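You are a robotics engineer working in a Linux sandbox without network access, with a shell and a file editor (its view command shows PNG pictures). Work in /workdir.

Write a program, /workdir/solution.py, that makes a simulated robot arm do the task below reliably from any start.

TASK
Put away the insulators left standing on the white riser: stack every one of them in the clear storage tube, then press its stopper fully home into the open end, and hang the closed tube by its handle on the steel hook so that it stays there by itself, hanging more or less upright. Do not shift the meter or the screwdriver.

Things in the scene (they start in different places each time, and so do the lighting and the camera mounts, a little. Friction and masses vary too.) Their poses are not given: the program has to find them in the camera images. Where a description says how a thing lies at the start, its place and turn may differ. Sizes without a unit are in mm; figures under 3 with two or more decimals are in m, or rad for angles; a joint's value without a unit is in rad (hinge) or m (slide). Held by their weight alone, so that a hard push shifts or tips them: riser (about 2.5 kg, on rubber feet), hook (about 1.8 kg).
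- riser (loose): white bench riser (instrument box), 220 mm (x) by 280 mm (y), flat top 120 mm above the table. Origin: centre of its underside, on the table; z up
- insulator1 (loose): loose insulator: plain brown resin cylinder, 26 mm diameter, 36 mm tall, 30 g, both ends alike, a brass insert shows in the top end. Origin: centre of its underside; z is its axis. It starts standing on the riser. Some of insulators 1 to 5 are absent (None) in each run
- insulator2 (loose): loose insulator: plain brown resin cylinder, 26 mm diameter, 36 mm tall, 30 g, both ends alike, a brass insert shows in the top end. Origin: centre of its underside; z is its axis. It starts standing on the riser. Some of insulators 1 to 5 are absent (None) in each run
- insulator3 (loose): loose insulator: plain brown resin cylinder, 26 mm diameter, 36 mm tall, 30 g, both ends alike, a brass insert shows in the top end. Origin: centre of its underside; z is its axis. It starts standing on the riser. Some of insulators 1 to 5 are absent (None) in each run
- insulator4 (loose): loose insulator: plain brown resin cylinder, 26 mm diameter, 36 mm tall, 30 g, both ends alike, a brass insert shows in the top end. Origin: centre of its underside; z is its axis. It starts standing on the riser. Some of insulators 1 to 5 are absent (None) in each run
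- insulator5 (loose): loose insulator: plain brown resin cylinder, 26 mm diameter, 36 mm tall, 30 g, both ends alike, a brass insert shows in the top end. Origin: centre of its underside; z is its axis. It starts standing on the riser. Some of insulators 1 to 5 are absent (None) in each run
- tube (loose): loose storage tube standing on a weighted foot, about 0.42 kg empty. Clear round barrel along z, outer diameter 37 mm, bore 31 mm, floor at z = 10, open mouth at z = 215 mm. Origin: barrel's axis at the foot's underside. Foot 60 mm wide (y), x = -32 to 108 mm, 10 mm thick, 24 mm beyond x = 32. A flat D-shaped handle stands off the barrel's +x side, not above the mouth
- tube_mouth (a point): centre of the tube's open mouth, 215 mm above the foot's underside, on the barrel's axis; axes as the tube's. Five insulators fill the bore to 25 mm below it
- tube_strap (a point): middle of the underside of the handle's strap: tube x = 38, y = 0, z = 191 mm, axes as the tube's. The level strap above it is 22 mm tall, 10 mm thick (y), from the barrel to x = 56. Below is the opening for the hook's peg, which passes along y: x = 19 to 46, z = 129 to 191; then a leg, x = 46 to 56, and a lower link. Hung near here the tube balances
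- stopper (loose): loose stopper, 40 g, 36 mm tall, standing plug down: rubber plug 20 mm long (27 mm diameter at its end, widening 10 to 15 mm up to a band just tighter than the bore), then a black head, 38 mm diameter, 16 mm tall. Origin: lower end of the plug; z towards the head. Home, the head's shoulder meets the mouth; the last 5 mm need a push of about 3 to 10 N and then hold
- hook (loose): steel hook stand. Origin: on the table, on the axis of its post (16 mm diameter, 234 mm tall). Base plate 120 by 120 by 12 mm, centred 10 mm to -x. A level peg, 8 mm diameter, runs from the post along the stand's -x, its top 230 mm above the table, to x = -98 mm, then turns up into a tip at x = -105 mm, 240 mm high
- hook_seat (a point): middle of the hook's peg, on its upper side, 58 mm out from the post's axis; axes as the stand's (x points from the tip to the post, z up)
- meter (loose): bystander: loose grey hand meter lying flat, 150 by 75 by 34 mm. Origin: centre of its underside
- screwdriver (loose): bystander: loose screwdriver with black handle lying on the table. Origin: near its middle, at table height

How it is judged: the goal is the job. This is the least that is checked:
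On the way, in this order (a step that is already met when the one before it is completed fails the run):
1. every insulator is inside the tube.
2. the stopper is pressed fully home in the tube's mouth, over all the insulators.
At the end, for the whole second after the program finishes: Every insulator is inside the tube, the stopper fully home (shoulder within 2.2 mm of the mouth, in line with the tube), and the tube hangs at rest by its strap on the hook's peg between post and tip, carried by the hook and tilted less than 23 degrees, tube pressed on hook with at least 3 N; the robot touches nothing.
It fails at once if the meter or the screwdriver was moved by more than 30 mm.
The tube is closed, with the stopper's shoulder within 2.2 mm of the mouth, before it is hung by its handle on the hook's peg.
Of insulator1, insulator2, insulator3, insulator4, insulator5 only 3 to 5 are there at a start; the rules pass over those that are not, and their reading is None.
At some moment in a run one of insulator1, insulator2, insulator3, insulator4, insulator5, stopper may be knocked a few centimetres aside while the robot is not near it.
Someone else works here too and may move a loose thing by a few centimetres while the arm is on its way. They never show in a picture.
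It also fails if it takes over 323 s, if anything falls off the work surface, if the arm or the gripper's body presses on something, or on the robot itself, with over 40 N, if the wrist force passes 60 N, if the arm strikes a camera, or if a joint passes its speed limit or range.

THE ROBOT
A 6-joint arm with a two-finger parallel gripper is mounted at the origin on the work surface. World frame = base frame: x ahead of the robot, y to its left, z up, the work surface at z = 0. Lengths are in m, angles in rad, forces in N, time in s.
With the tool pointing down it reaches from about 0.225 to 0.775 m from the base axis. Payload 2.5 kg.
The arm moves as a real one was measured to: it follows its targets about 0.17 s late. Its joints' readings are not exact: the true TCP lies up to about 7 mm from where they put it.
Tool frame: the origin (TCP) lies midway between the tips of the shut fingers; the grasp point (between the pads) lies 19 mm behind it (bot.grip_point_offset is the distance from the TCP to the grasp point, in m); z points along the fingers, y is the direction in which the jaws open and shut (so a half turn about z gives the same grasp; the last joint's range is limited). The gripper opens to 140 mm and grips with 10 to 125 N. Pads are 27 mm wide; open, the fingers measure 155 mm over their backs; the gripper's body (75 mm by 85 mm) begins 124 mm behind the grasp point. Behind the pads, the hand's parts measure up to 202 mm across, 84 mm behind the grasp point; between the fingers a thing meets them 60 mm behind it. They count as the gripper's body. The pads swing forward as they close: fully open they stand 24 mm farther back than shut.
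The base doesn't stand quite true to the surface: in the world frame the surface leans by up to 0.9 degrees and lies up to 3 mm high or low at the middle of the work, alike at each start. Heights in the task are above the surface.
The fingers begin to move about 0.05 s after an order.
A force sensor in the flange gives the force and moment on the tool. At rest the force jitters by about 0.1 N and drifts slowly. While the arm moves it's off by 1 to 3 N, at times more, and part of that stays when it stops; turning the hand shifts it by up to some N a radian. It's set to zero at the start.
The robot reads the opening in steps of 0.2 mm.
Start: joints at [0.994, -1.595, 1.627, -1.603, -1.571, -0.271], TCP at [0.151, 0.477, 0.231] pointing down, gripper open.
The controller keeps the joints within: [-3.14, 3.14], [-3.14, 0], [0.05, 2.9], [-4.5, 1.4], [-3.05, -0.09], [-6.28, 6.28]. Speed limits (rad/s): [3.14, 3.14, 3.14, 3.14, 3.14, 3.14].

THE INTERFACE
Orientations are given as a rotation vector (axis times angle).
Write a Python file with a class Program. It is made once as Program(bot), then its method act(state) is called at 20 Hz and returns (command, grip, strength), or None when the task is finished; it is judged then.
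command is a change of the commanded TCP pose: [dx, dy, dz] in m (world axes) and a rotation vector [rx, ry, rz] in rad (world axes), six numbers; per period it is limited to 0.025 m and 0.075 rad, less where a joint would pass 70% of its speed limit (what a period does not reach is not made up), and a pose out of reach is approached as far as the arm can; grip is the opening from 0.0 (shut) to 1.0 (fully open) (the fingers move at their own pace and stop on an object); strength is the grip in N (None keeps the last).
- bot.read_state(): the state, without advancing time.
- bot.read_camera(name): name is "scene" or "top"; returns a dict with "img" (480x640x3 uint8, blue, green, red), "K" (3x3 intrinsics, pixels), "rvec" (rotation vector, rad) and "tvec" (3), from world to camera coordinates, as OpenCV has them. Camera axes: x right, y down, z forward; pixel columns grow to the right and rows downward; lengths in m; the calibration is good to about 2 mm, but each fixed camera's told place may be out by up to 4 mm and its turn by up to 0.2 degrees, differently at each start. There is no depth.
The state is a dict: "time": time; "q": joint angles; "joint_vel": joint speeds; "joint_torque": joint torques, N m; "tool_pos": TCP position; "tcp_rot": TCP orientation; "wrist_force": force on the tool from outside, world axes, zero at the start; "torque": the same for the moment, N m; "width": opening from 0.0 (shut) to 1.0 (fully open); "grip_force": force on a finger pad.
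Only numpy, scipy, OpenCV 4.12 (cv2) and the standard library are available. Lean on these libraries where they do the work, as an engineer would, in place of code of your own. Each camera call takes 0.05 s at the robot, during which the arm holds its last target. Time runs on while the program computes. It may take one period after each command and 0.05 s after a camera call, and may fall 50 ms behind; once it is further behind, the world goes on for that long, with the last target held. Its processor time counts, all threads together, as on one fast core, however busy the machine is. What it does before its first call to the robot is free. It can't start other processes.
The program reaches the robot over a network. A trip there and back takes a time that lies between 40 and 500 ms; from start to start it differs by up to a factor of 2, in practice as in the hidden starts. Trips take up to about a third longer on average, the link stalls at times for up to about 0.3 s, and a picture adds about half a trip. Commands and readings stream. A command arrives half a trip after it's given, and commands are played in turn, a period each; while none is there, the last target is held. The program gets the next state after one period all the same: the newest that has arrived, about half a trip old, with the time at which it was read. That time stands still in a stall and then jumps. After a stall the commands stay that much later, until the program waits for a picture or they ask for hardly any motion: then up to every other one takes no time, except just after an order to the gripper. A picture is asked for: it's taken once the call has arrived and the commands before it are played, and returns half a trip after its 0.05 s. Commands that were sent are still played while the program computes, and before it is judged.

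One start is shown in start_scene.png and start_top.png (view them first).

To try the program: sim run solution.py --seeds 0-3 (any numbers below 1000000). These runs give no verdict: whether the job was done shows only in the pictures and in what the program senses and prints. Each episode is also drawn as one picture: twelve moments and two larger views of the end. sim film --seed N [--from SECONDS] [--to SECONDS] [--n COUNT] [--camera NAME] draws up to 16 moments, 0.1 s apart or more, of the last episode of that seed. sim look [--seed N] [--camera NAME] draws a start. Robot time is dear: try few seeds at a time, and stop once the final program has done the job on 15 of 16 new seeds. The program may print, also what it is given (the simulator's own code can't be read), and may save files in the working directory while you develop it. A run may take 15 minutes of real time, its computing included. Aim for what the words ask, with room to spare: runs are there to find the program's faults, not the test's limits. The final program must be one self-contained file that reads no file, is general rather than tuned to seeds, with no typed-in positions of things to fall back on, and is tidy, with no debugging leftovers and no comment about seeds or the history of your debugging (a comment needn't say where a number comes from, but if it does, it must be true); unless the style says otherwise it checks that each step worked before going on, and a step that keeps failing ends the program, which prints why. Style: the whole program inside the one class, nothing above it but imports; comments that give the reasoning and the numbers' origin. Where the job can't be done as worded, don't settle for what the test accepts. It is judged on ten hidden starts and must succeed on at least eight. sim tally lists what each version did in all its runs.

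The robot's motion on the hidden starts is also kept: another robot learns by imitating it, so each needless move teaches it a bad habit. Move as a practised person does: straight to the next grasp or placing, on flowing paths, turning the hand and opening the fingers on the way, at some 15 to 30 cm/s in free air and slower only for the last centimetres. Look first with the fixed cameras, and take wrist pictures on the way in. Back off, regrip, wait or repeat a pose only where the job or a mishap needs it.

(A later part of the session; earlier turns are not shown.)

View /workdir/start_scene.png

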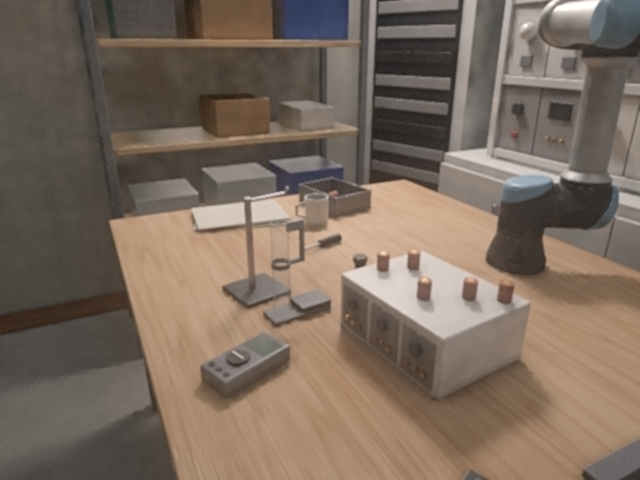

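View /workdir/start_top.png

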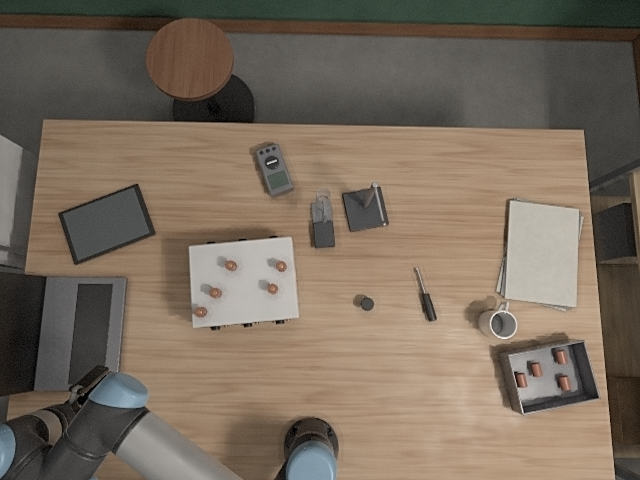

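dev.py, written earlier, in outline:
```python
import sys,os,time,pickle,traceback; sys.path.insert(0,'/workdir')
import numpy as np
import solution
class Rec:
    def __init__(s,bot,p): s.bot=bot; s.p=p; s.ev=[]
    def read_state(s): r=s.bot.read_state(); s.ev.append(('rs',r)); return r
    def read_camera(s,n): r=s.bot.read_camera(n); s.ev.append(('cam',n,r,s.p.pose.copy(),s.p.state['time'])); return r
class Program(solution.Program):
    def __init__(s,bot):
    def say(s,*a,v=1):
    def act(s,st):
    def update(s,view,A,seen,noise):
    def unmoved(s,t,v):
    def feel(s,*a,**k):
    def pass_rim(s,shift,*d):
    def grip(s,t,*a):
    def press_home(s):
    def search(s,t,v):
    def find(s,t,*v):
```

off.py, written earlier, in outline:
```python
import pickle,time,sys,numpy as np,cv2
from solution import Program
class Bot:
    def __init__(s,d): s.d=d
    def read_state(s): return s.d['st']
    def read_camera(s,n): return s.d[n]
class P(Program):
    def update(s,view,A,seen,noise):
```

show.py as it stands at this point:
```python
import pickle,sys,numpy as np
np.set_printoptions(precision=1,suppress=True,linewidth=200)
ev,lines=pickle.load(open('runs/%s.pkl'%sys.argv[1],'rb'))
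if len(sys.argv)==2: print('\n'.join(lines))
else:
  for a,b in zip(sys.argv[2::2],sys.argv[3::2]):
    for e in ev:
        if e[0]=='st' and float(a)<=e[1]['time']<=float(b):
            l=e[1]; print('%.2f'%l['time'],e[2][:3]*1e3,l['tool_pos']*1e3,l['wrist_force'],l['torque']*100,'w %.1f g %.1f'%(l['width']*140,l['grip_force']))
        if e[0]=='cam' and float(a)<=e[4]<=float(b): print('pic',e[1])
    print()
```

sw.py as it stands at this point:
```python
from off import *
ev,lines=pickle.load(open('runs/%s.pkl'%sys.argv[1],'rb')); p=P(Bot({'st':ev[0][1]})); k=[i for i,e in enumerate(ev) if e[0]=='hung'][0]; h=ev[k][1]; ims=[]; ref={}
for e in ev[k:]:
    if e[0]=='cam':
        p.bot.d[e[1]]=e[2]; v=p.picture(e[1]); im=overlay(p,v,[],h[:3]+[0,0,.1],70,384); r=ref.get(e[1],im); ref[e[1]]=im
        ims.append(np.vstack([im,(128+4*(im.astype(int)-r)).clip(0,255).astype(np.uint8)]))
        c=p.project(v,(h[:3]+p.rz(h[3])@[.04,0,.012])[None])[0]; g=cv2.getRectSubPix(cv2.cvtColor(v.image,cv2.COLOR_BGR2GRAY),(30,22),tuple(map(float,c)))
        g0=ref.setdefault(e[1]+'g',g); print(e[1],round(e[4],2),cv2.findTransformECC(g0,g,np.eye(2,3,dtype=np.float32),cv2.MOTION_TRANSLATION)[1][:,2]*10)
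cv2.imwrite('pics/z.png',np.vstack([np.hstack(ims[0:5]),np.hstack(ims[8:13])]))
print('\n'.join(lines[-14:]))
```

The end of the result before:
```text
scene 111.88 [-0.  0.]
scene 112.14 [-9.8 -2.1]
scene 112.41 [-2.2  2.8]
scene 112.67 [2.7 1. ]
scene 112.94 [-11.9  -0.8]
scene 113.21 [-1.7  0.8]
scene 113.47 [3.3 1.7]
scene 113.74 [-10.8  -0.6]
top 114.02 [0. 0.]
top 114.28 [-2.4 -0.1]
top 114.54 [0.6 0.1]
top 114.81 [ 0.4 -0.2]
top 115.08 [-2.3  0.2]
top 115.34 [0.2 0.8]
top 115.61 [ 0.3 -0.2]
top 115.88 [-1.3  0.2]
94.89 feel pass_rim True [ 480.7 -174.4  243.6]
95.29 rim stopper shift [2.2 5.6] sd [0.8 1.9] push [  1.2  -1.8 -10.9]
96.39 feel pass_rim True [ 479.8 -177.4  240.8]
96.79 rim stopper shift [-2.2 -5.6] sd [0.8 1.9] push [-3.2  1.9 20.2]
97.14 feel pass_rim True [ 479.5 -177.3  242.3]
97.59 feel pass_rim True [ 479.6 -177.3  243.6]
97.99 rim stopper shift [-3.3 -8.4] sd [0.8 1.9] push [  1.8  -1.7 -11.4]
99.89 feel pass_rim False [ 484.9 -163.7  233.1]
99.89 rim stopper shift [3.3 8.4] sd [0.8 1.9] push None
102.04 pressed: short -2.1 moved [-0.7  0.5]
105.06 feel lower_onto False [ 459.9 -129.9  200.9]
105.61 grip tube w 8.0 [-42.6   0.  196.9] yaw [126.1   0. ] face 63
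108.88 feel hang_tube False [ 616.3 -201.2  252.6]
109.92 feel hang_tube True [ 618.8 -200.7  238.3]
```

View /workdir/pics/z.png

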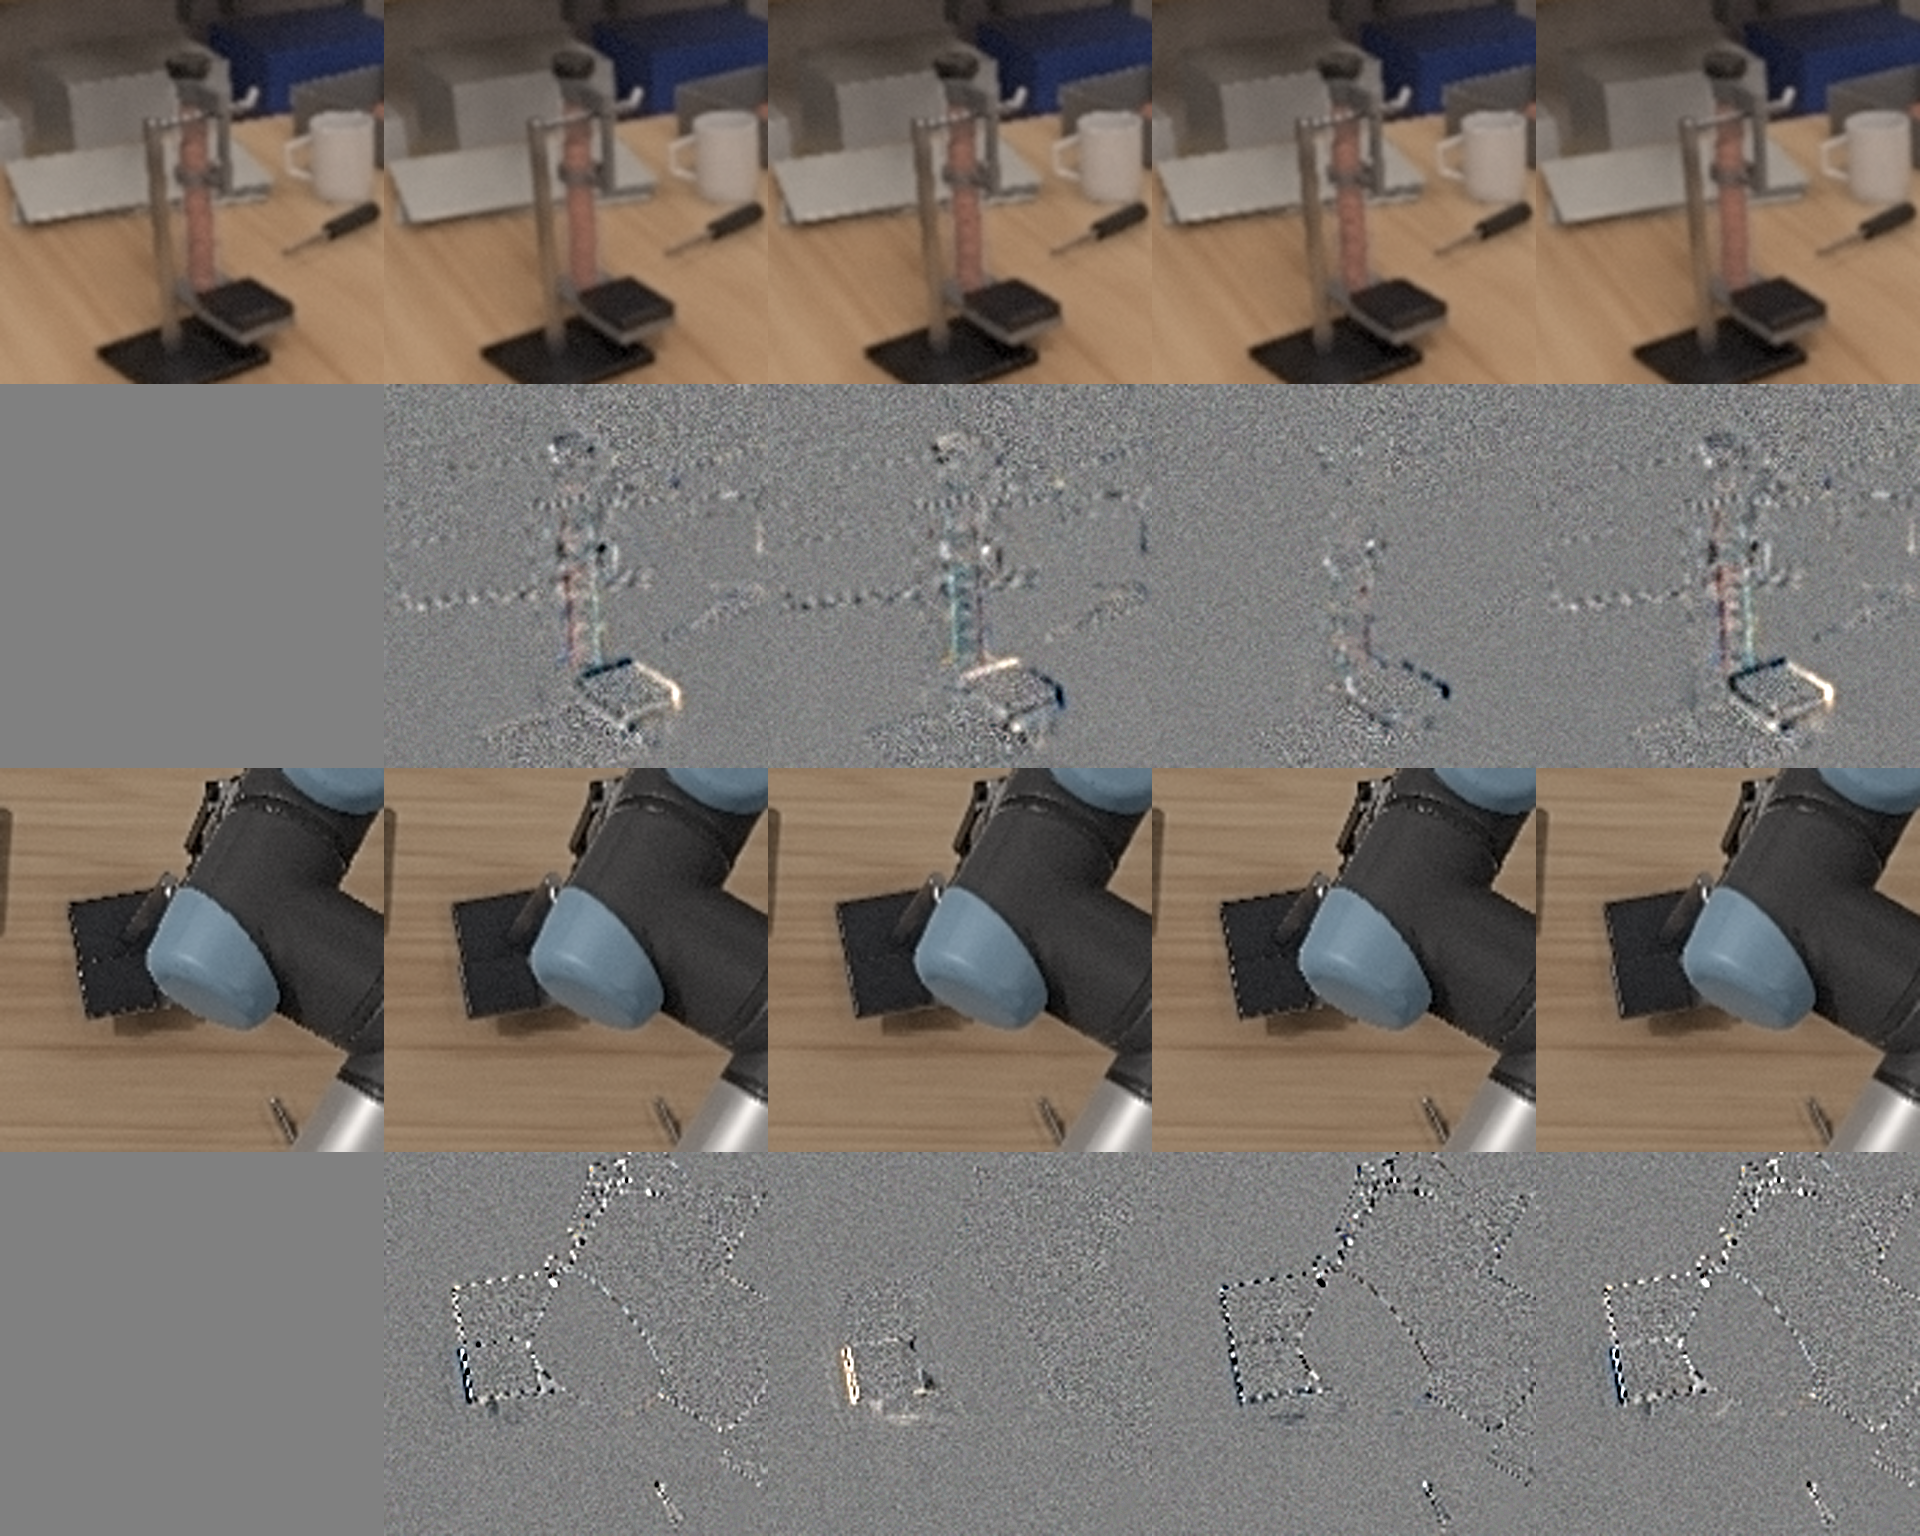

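```bash
cd /workdir; cat > dev_miss.py <<'E'
import sys; sys.path.insert(0,'/workdir')
import dev,numpy as np
class Program(dev.Program):
    k=0; last=None
    def sight_load(s,v):
        super().sight_load(v)
        if s.held is not s.last:
            s.last=s.held; a=s.pose[3]+np.pi*s.k; s.k+=1
            d=np.array([np.cos(a),np.sin(a),0])*[.004,.0045,.0065,.0035,.005,.004][s.k-1 if s.held is not s.stopper else 5]; s.grip_offset[:,0]-=s.rotation(s.pose).T@d; s.say('BIAS',d*1e3,v=0)
    def release(s,gap,speed=.1):
        if s.held is s.tube and s.x[s.tube.slot][0]>.55:
            s.say('slow',v=0); s.gap=s.width
            while s.gap<.0115: s.gap+=.0001; yield s.command(s.pose)
        yield from super().release(gap,speed)
    def check_hanging(s,h):
        s.rec.ev.append(('hung',h))
        for j in range(5):
            for i in range(5): s.picture('scene'); yield s.command(s.pose)
            yield from s.wait(3)
E
cat > sw.py <<'E'
from off import *
for r in sys.argv[1:]:
  ev,lines=pickle.load(open('runs/%s.pkl'%r,'rb')); p=P(Bot({'st':ev[0][1]})); k=[i for i,e in enumerate(ev) if e[0]=='hung'][0]; h=ev[k][1]; g0=None; t0=0
  for e in ev[k:]:
    if e[0]=='cam':
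        p.bot.d[e[1]]=e[2]; v=p.picture(e[1])
        c=p.project(v,(h[:3]+p.rz(h[3])@[.04,0,.012])[None])[0]; g=cv2.getRectSubPix(cv2.cvtColor(v.image,cv2.COLOR_BGR2GRAY),(30,22),tuple(map(float,c)))
        if g0 is None: g0=g
        if e[4]-t0>1: print('\n',round(e[4],1),end=' ')
        t0=e[4]; print(cv2.findTransformECC(g0,g,np.eye(2,3,dtype=np.float32),cv2.MOTION_TRANSLATION)[1][:,2]*10,end=' ')
  print()
E
sim run dev_miss.py --seeds 1-2 | grep -v "met the rim" | tee out.txt; python3 sw.py $(grep -o "id [0-9]*" out.txt | cut -c4-)
```

```text
seed 1: ran (71.06 s, 0.74 s of it while the program computed)
  peaks (forces smoothed over 0.04 s; joint_speed as a share of its limit): {'wrist_N': 28.02, 'joint_speed': 0.25}
  printed:
    id 828772
    6.55 BIAS [1.3 3.8 0. ]
    8.12 rim insulator shift [0. 0.] sd [0.8 1.5] push [-2.7 -1.  14.8]
    9.67 rim insulator shift [-0.9 -2.9] sd [0.8 1.5] push [-2.2  1.5 15. ]
    11.32 rim insulator shift [0.9 2.9] sd [0.8 1.5] push [-4.3 -0.6 18.2]
    13.07 rim insulator shift [-1.9 -5.7] sd [0.8 1.5] push [-1.9  3.4 14.3]
    14.62 rim insulator shift [-2.8 -8.6] sd [0.8 1.5] push [-1.9  3.2 13.7]
    16.57 rim insulator shift [1.9 5.7] sd [0.8 1.5] push [-3.7 -1.3 14.4]
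    18.17 rim insulator shift [2.8 8.6] sd [0.8 1.5] push [-3.5 -0.2 14.7]
    Mishap in stowing an insulator: the insulator does not go into the mouth
    20.82 find hook [ 559.6 -319.6] -0.3
    20.82 find tube [ 664.7 -115. ] -0.2
    20.82 find stopper [ 523.8 -130.8] 0.0
    25.15 rim insulator shift [0. 0.] sd [0.7 2.2] push [-3.3  0.5 15.9]
    26.70 rim insulator shift [-1.  -2.8] sd [0.7 2.2] push [-2.2  1.9 14.6]
    28.35 rim insulator shift [1.  2.8] sd [0.7 2.2] push [-3.9 -0.9 18. ]
    30.10 rim insulator shift [-2.  -5.7] sd [0.7 2.2] push [-1.4  3.2 14.3]
    31.65 rim insulator shift [-2.9 -8.5] sd [0.7 2.2] push [-1.2  2.7 14. ]
    33.60 rim insulator shift [2.  5.7] sd [0.7 2.2] push [-3.1 -1.5 14.2]
    35.20 rim insulator shift [2.9 8.5] sd [0.7 2.2] push [-3.  -0.7 14.9]
    Mishap in stowing an insulator: the insulator does not go into the mouth
    37.85 find hook [ 559.5 -319.6] -0.0
    37.85 find tube [ 664.9 -114.2] -0.2
    37.85 find stopper [ 523.6 -130.9] 0.0
    42.10 rim insulator shift [0. 0.] sd [0.7 2.6] push [-3.7  0.6 16.2]
    43.65 rim insulator shift [-1.  -2.8] sd [0.7 2.6] push [-2.5  2.2 14.4]
    45.30 rim insulator shift [1.  2.8] sd [0.7 2.6] push [-4.6 -1.  18.3]
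    47.05 rim insulator shift [-2.  -5.7] sd [0.7 2.6] push [-1.5  3.5 14.6]
    48.60 rim insulator shift [-3.  -8.5] sd [0.7 2.6] push [-1.1  3.  13.9]
    50.55 rim insulator shift [2.  5.7] sd [0.7 2.6] push [-3.4 -1.7 14.3]
    52.15 rim insulator shift [3.  8.5] sd [0.7 2.6] push [-3.5 -0.6 14.8]
    Mishap in stowing an insulator: the insulator does not go into the mouth
    54.80 find hook [ 559.5 -319.5] -0.0
    54.80 find tube [ 665.1 -114. ] -0.4
    54.80 find stopper [ 523.4 -130.9] 0.0
    59.10 rim insulator shift [0. 0.] sd [0.6 2.8] push [-3.8  0.5 16.5]
    60.70 rim insulator shift [-1.  -2.8] sd [0.6 2.8] push [-2.8  2.1 14.6]
    62.35 rim insulator shift [1.  2.8] sd [0.6 2.8] push [-4.4 -1.  18.2]
    64.10 rim insulator shift [-2.  -5.7] sd [0.6 2.7] push [-1.2  3.6 14.6]
    65.65 rim insulator shift [-3.  -8.5] sd [0.6 2.8] push [-1.2  3.  13.6]
    67.60 rim insulator shift [2.  5.7] sd [0.6 2.8] push [-3.4 -1.9 13.8]
    69.20 rim insulator shift [3.  8.5] sd [0.6 2.7] push [-3.7 -1.  14.9]
    Stopped: stowing an insulator keeps failing: the insulator does not go into the mouth
seed 2: ran (110.62 s, 0.25 s of it while the program computed)
  peaks (forces smoothed over 0.04 s; joint_speed as a share of its limit): {'wrist_N': 24.32, 'joint_speed': 0.39}; upsets: ['stopper knocked at 51.6 s']
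  printed:
    id 527933
    7.17 BIAS [1.9 3.5 0. ]
    15.81 BIAS [-2.1 -4.   0. ]
    17.32 rim insulator shift [0. 0.] sd [0.8 1.8] push [-0.6  2.8 11.3]
    18.88 rim insulator shift [1.4 2.7] sd [0.8 1.8] push [-0.7  2.6  9.7]
    20.48 rim insulator shift [2.7 5.3] sd [0.8 1.8] push [-0.7  2.2  8.1]
    22.02 rim insulator shift [4.1 8. ] sd [0.8 1.8] push None
    28.81 BIAS [3.  5.8 0. ]
    30.38 rim insulator shift [0. 0.] sd [0.8 1.6] push [-1.  -1.4 12.3]
    31.93 rim insulator shift [-1.2 -2.8] sd [0.8 1.6] push [-1.5 -0.2 10.2]
    33.52 rim insulator shift [-2.3 -5.5] sd [0.8 1.6] push [-1.  -0.7  6.7]
    35.08 rim insulator shift [-3.5 -8.3] sd [0.8 1.6] push None
    41.49 BIAS [-1.6 -3.1  0. ]
    42.96 rim insulator shift [0. 0.] sd [0.8 1.6] push [-0.7  3.  14.6]
    44.51 rim insulator shift [1.1 2.8] sd [0.8 1.6] push [-0.4  2.7 10. ]
    46.11 rim insulator shift [2.1 5.6] sd [0.8 1.6] push [-0.2  2.6  8.7]
    47.66 rim insulator shift [3.2 8.4] sd [0.8 1.6] push None
    53.48 BIAS [2.3 4.4 0. ]
    54.99 rim insulator shift [0. 0.] sd [0.8 1.6] push [ 0.1 -2.3  9.3]
    56.54 rim insulator shift [-1.  -2.8] sd [0.8 1.6] push [-0.3 -1.1  7.2]
    58.09 rim insulator shift [-2.  -5.7] sd [0.8 1.6] push None
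    59.79 unmoved stopper scene False
    59.79 search stopper [-23.5 -35. ]
    Mishap in closing the tube: the fingers closed to 32 mm on the stopper
    65.62 find hook [ 677.6 -200.9] -0.2
    65.62 find tube [ 484.5 -164.8] 1.8
    65.62 find stopper [ 413.5 -281.1] 0.0
    71.53 BIAS [-1.8 -3.6  0. ]
    73.04 rim stopper shift [0. 0.] sd [0.7 1. ] push [-0.6  2.3  9.4]
    74.59 rim stopper shift [1.5 2.6] sd [0.7 1. ] push [-0.6  2.2  8.4]
    76.29 rim stopper shift [3.1 5.2] sd [0.7 1. ] push None
    Done: 5 insulators stowed, the tube closed and hung.
seed 1 drawn, picture: /workdir/pics/film_32_1.png
seed 2 drawn, picture: /workdir/pics/film_32_2.png
2 run
Traceback (most recent call last):
  File "/workdir/sw.py", line 3, in <module>
    ev,lines=pickle.load(open('runs/%s.pkl'%r,'rb')); p=P(Bot({'st':ev[0][1]})); k=[i for i,e in enumerate(ev) if e[0]=='hung'][0]; h=ev[k][1]; g0=None; t0=0
                                                                                   ~~~~~~~~~~~~~~~~~~~~~~~~~~~~~~~~~~~~~~~~~~~~^^^
IndexError: list index out of range
```

```bash
cd /workdir; python3 sw.py 527933; python3 show.py 828772 | head -24; cat > rp.py <<'E'
from off import *
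import dev
def replay(r,cls=dev.Program,until=1e9):
    ev,_=pickle.load(open('runs/%s.pkl'%r,'rb'))
    class B:
        i=0
        def read_state(s): return ev[0][1]
        def read_camera(s,n):
            c=[e for e in ev if e[0]=='cam' and e[1]==n]; return min(c,key=lambda e:abs(e[4]-s.t))[2]
    b=B(); b.t=0; p=cls(b); p.replay=1
    for e in ev:
        if e[0]=='st':
            b.t=e[1]['time']
            if b.t>until or p.act(e[1]) is None: break
    return p
if __name__=='__main__':
    ims=[]
    class C(dev.Program):
        def sight(s,view,rows,A,yaw,noise,thing=None):
            pose=super().sight(view,rows,A,yaw,noise,thing)
            if pose is not None and (thing is s.tube or thing is None and s.held):
                w=s.visible(view,rows,pose,thing,thing is not None)[0]; big=thing is s.tube
                for it in [],[(w,pose)]: ims.append(overlay(s,view,it,pose[:3]+[0,0,.11 if big else -.02],60 if big else 30,640))
            return pose
        def fit_silhouette(s,view,rows,pose,t):
            pose=super().fit_silhouette(view,rows,pose,t)
            if rows is s.shapes['tube']:
                for it in [],[(s.visible(view,rows,pose,s.tube)[0],pose)]: ims.append(overlay(s,view,it,pose[:3]+[0,0,.07],36,640))
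            return pose
    replay(sys.argv[1],C,float(sys.argv[2]))
    cv2.imwrite('pics/z.png',np.vstack([np.hstack(ims[0:6:2]),np.hstack(ims[1:6:2])]))
E
python3 rp.py 828772 7.5
```

View /workdir/pics/z.png

```text

 87.5 [-0.  0.] [-7.9 -3.1] [-2.4  2.9] [5.8 1.4] [-11.3  -1.9] 
 91.9 [-3.7 -0.6] [-5.6 -0.3] [-1.2  0.8] [-2.8 -0.9] [-5.8 -0.2] 
 96.2 [-3.2 -0.2] [-3.  -0.2] [-3.2 -0.1] [-3.4 -0.5] [-3.4 -0.5] 
 100.5 [-3.5 -0.1] [-3.3 -0.4] [-3.5 -0.3] [-3.6 -0.2] [-3.3 -0.5] 
 104.9 [-3.2 -0.4] [-3.2 -0.5] [-3.5 -0.4] [-3.6 -0.4] [-3.7 -0.2] 
0.00   inn measure riser [-5.6 -0.8]
0.00   inn measure insulator [-1.4  2. ]
0.00   inn measure insulator [ 0.3 -0.5]
0.00   inn measure insulator [-1.1 -1.3]
0.00   inn measure insulator [-0.9  0.4]
0.00   inn measure insulator [-0.6  0.2]
0.00   inn measure hook [0.7 0.4]
0.00   inn measure tube [2.2 2. ]
0.00   inn measure stopper [-0.7 -0. ]
0.00 cpu 0.51
2.69   inn sight_hand  [3.2 2.8]
3.80 feel lower_onto False [483.4 252.3 144.8]
4.30 grip insulator w 25.0 [ 0.  0. 21.] yaw [70.9  0. ] face 71
6.55   inn sight_load  [-3.3 -0.7]
6.55 BIAS [1.3 3.8 0. ]
6.55 cpu 0.13
7.72 feel pass_rim True [ 665.8 -112.8  237.4]
8.12 rim insulator shift [0. 0.] sd [0.8 1.5] push [-2.7 -1.  14.8]
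9.27 feel pass_rim True [ 664.9 -114.6  237.2]
9.67 rim insulator shift [-0.9 -2.9] sd [0.8 1.5] push [-2.2  1.5 15. ]
10.92 feel pass_rim True [ 666.3 -110.3  237. ]
11.32 rim insulator shift [0.9 2.9] sd [0.8 1.5] push [-4.3 -0.6 18.2]
12.67 feel pass_rim True [ 664.2 -116.4  237.1]
13.07 rim insulator shift [-1.9 -5.7] sd [0.8 1.5] push [-1.9  3.4 14.3]
id 069516
```

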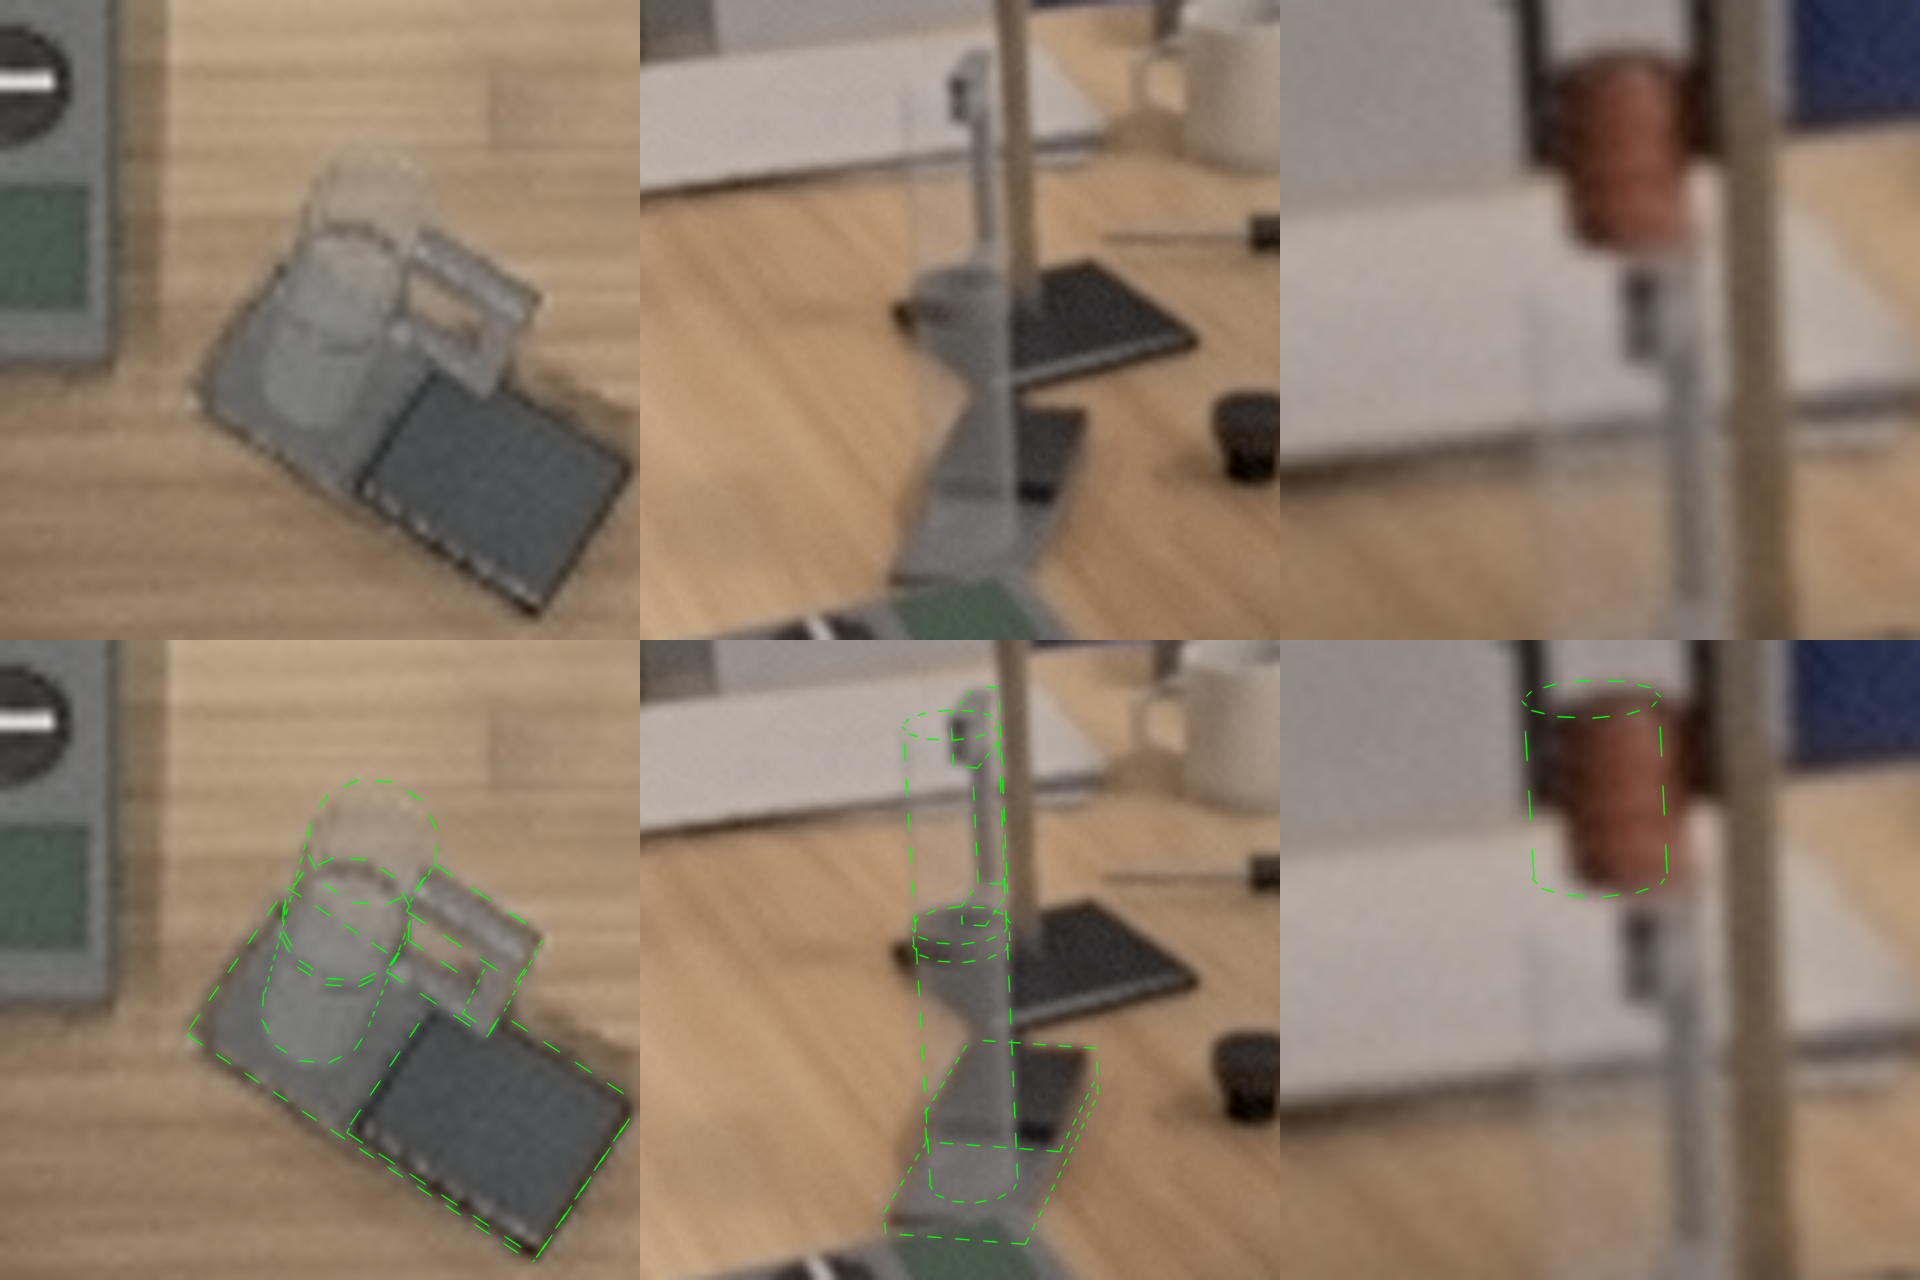

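```bash
cd /workdir; cat > av.py <<'E'
from off import *
acc={}; S=[]
for k in range(24):
    p=P(Bot(pickle.load(open('d/%03d.pkl'%k,'rb')))); p.inn=[]; p.survey(); top=p.picture('top'); pose=p.seeming(top,p.place(p.tube))
    x,y=np.meshgrid(np.arange(-.045,.12,.00025),np.arange(-.045,.045,.00025))
    for z in(.010,.024,.125,.213):
        px=p.project(top,np.stack([x,y,0*x+z],-1)@p.rz(pose[3]).T+pose[:3]); acc[z]=acc.get(z,0)+cv2.remap(top.image,px,None,cv2.INTER_CUBIC)/24
ims=[]
for z,a in acc.items():
    g=a.mean(-1); 
    if z<.03:
        gx=np.abs(np.diff(g[80:130].mean(0))+np.diff(g[230:280].mean(0))); print(z,'x',[(-45+i/4+.125,round(gx[i],1)) for i in range(1,len(gx)-1) if gx[i]>max(gx[i-1],gx[i+1],.6)])
        for c in(slice(80,140),slice(440,560)):
            gy=np.abs(np.diff(g[:,c].mean(1))); print('y',[(-45+i/4+.125,round(gy[i],1)) for i in range(1,len(gy)-1) if gy[i]>max(gy[i-1],gy[i+1],.4)])
    im=((a-30)*2).clip(0,255).astype(np.uint8)
    for X in(-32,0,32,56,108): cv2.line(im,((X+45)*4,0),((X+45)*4,360),(0,255,0))
    for Y in(-30,0,30): cv2.line(im,(0,(Y+45)*4),(660,(Y+45)*4),(0,255,0))
    ims.append(im)
cv2.imwrite('pics/z.png',np.vstack([np.hstack(ims[:2]),np.hstack(ims[2:])]))
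E
python3 av.py; cat > sw.py <<'E'
from off import *
for r in sys.argv[1:]:
  ev,lines=pickle.load(open('runs/%s.pkl'%r,'rb')); p=P(Bot({'st':ev[0][1]})); k=[i for i,e in enumerate(ev) if e[0]=='hung']
  if not k: continue
  k=k[0]; h=ev[k][1]; g0=None; t0=0
  for e in ev[k:]:
    if e[0]=='cam' and e[1]=='scene':
        p.bot.d[e[1]]=e[2]; v=p.picture(e[1])
        c=p.project(v,(h[:3]+p.rz(h[3])@[.03,0,.04])[None])[0]; g=cv2.GaussianBlur(cv2.getRectSubPix(v.image.mean(-1),(50,56),tuple(map(float,c))),(0,0),1.5)
        if e[4]-t0>1: print('\n',round(e[4],1),end=' ')
        else: d=g-g0; print('%.3f'%np.sqrt(d.var()/np.sum(np.square(np.gradient(g)),0).mean()),end=' ')
        t0=e[4]; g0=g
  print()
E
python3 sw.py 527933
```

View /workdir/pics/z.png

```text
0.01 x [(-34.875, np.float32(2.2)), (-28.875, np.float32(0.8)), (28.125, np.float32(1.4)), (30.875, np.float32(2.5)), (31.375, np.float32(2.5)), (35.625, np.float32(0.7)), (105.125, np.float32(2.3)), (109.375, np.float32(6.0))]
y [(-34.625, np.float32(1.2)), (-27.625, np.float32(0.6)), (-27.125, np.float32(0.6)), (27.875, np.float32(0.8)), (28.375, np.float32(0.8)), (33.125, np.float32(1.4))]
y [(-44.125, np.float32(0.5)), (-30.625, np.float32(2.8)), (-26.625, np.float32(1.1)), (26.875, np.float32(0.7)), (31.125, np.float32(2.9))]
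0.024 x [(-34.375, np.float32(1.6)), (-33.875, np.float32(1.6)), (30.875, np.float32(2.2)), (31.625, np.float32(2.2)), (104.625, np.float32(1.9)), (109.125, np.float32(5.0)), (116.125, np.float32(0.7))]
y [(-33.125, np.float32(0.7)), (27.875, np.float32(0.6)), (33.125, np.float32(0.9))]
y [(-29.875, np.float32(1.8)), (-25.625, np.float32(0.5)), (26.125, np.float32(0.5)), (30.875, np.float32(2.3)), (43.875, np.float32(0.4))]

 87.5 0.571 0.616 0.405 0.738 
 91.9 0.165 0.332 0.281 0.195 
 96.2 0.077 0.086 0.073 0.077 
 100.5 0.083 0.078 0.073 0.081 
 104.9 0.082 0.079 0.078 0.081
```

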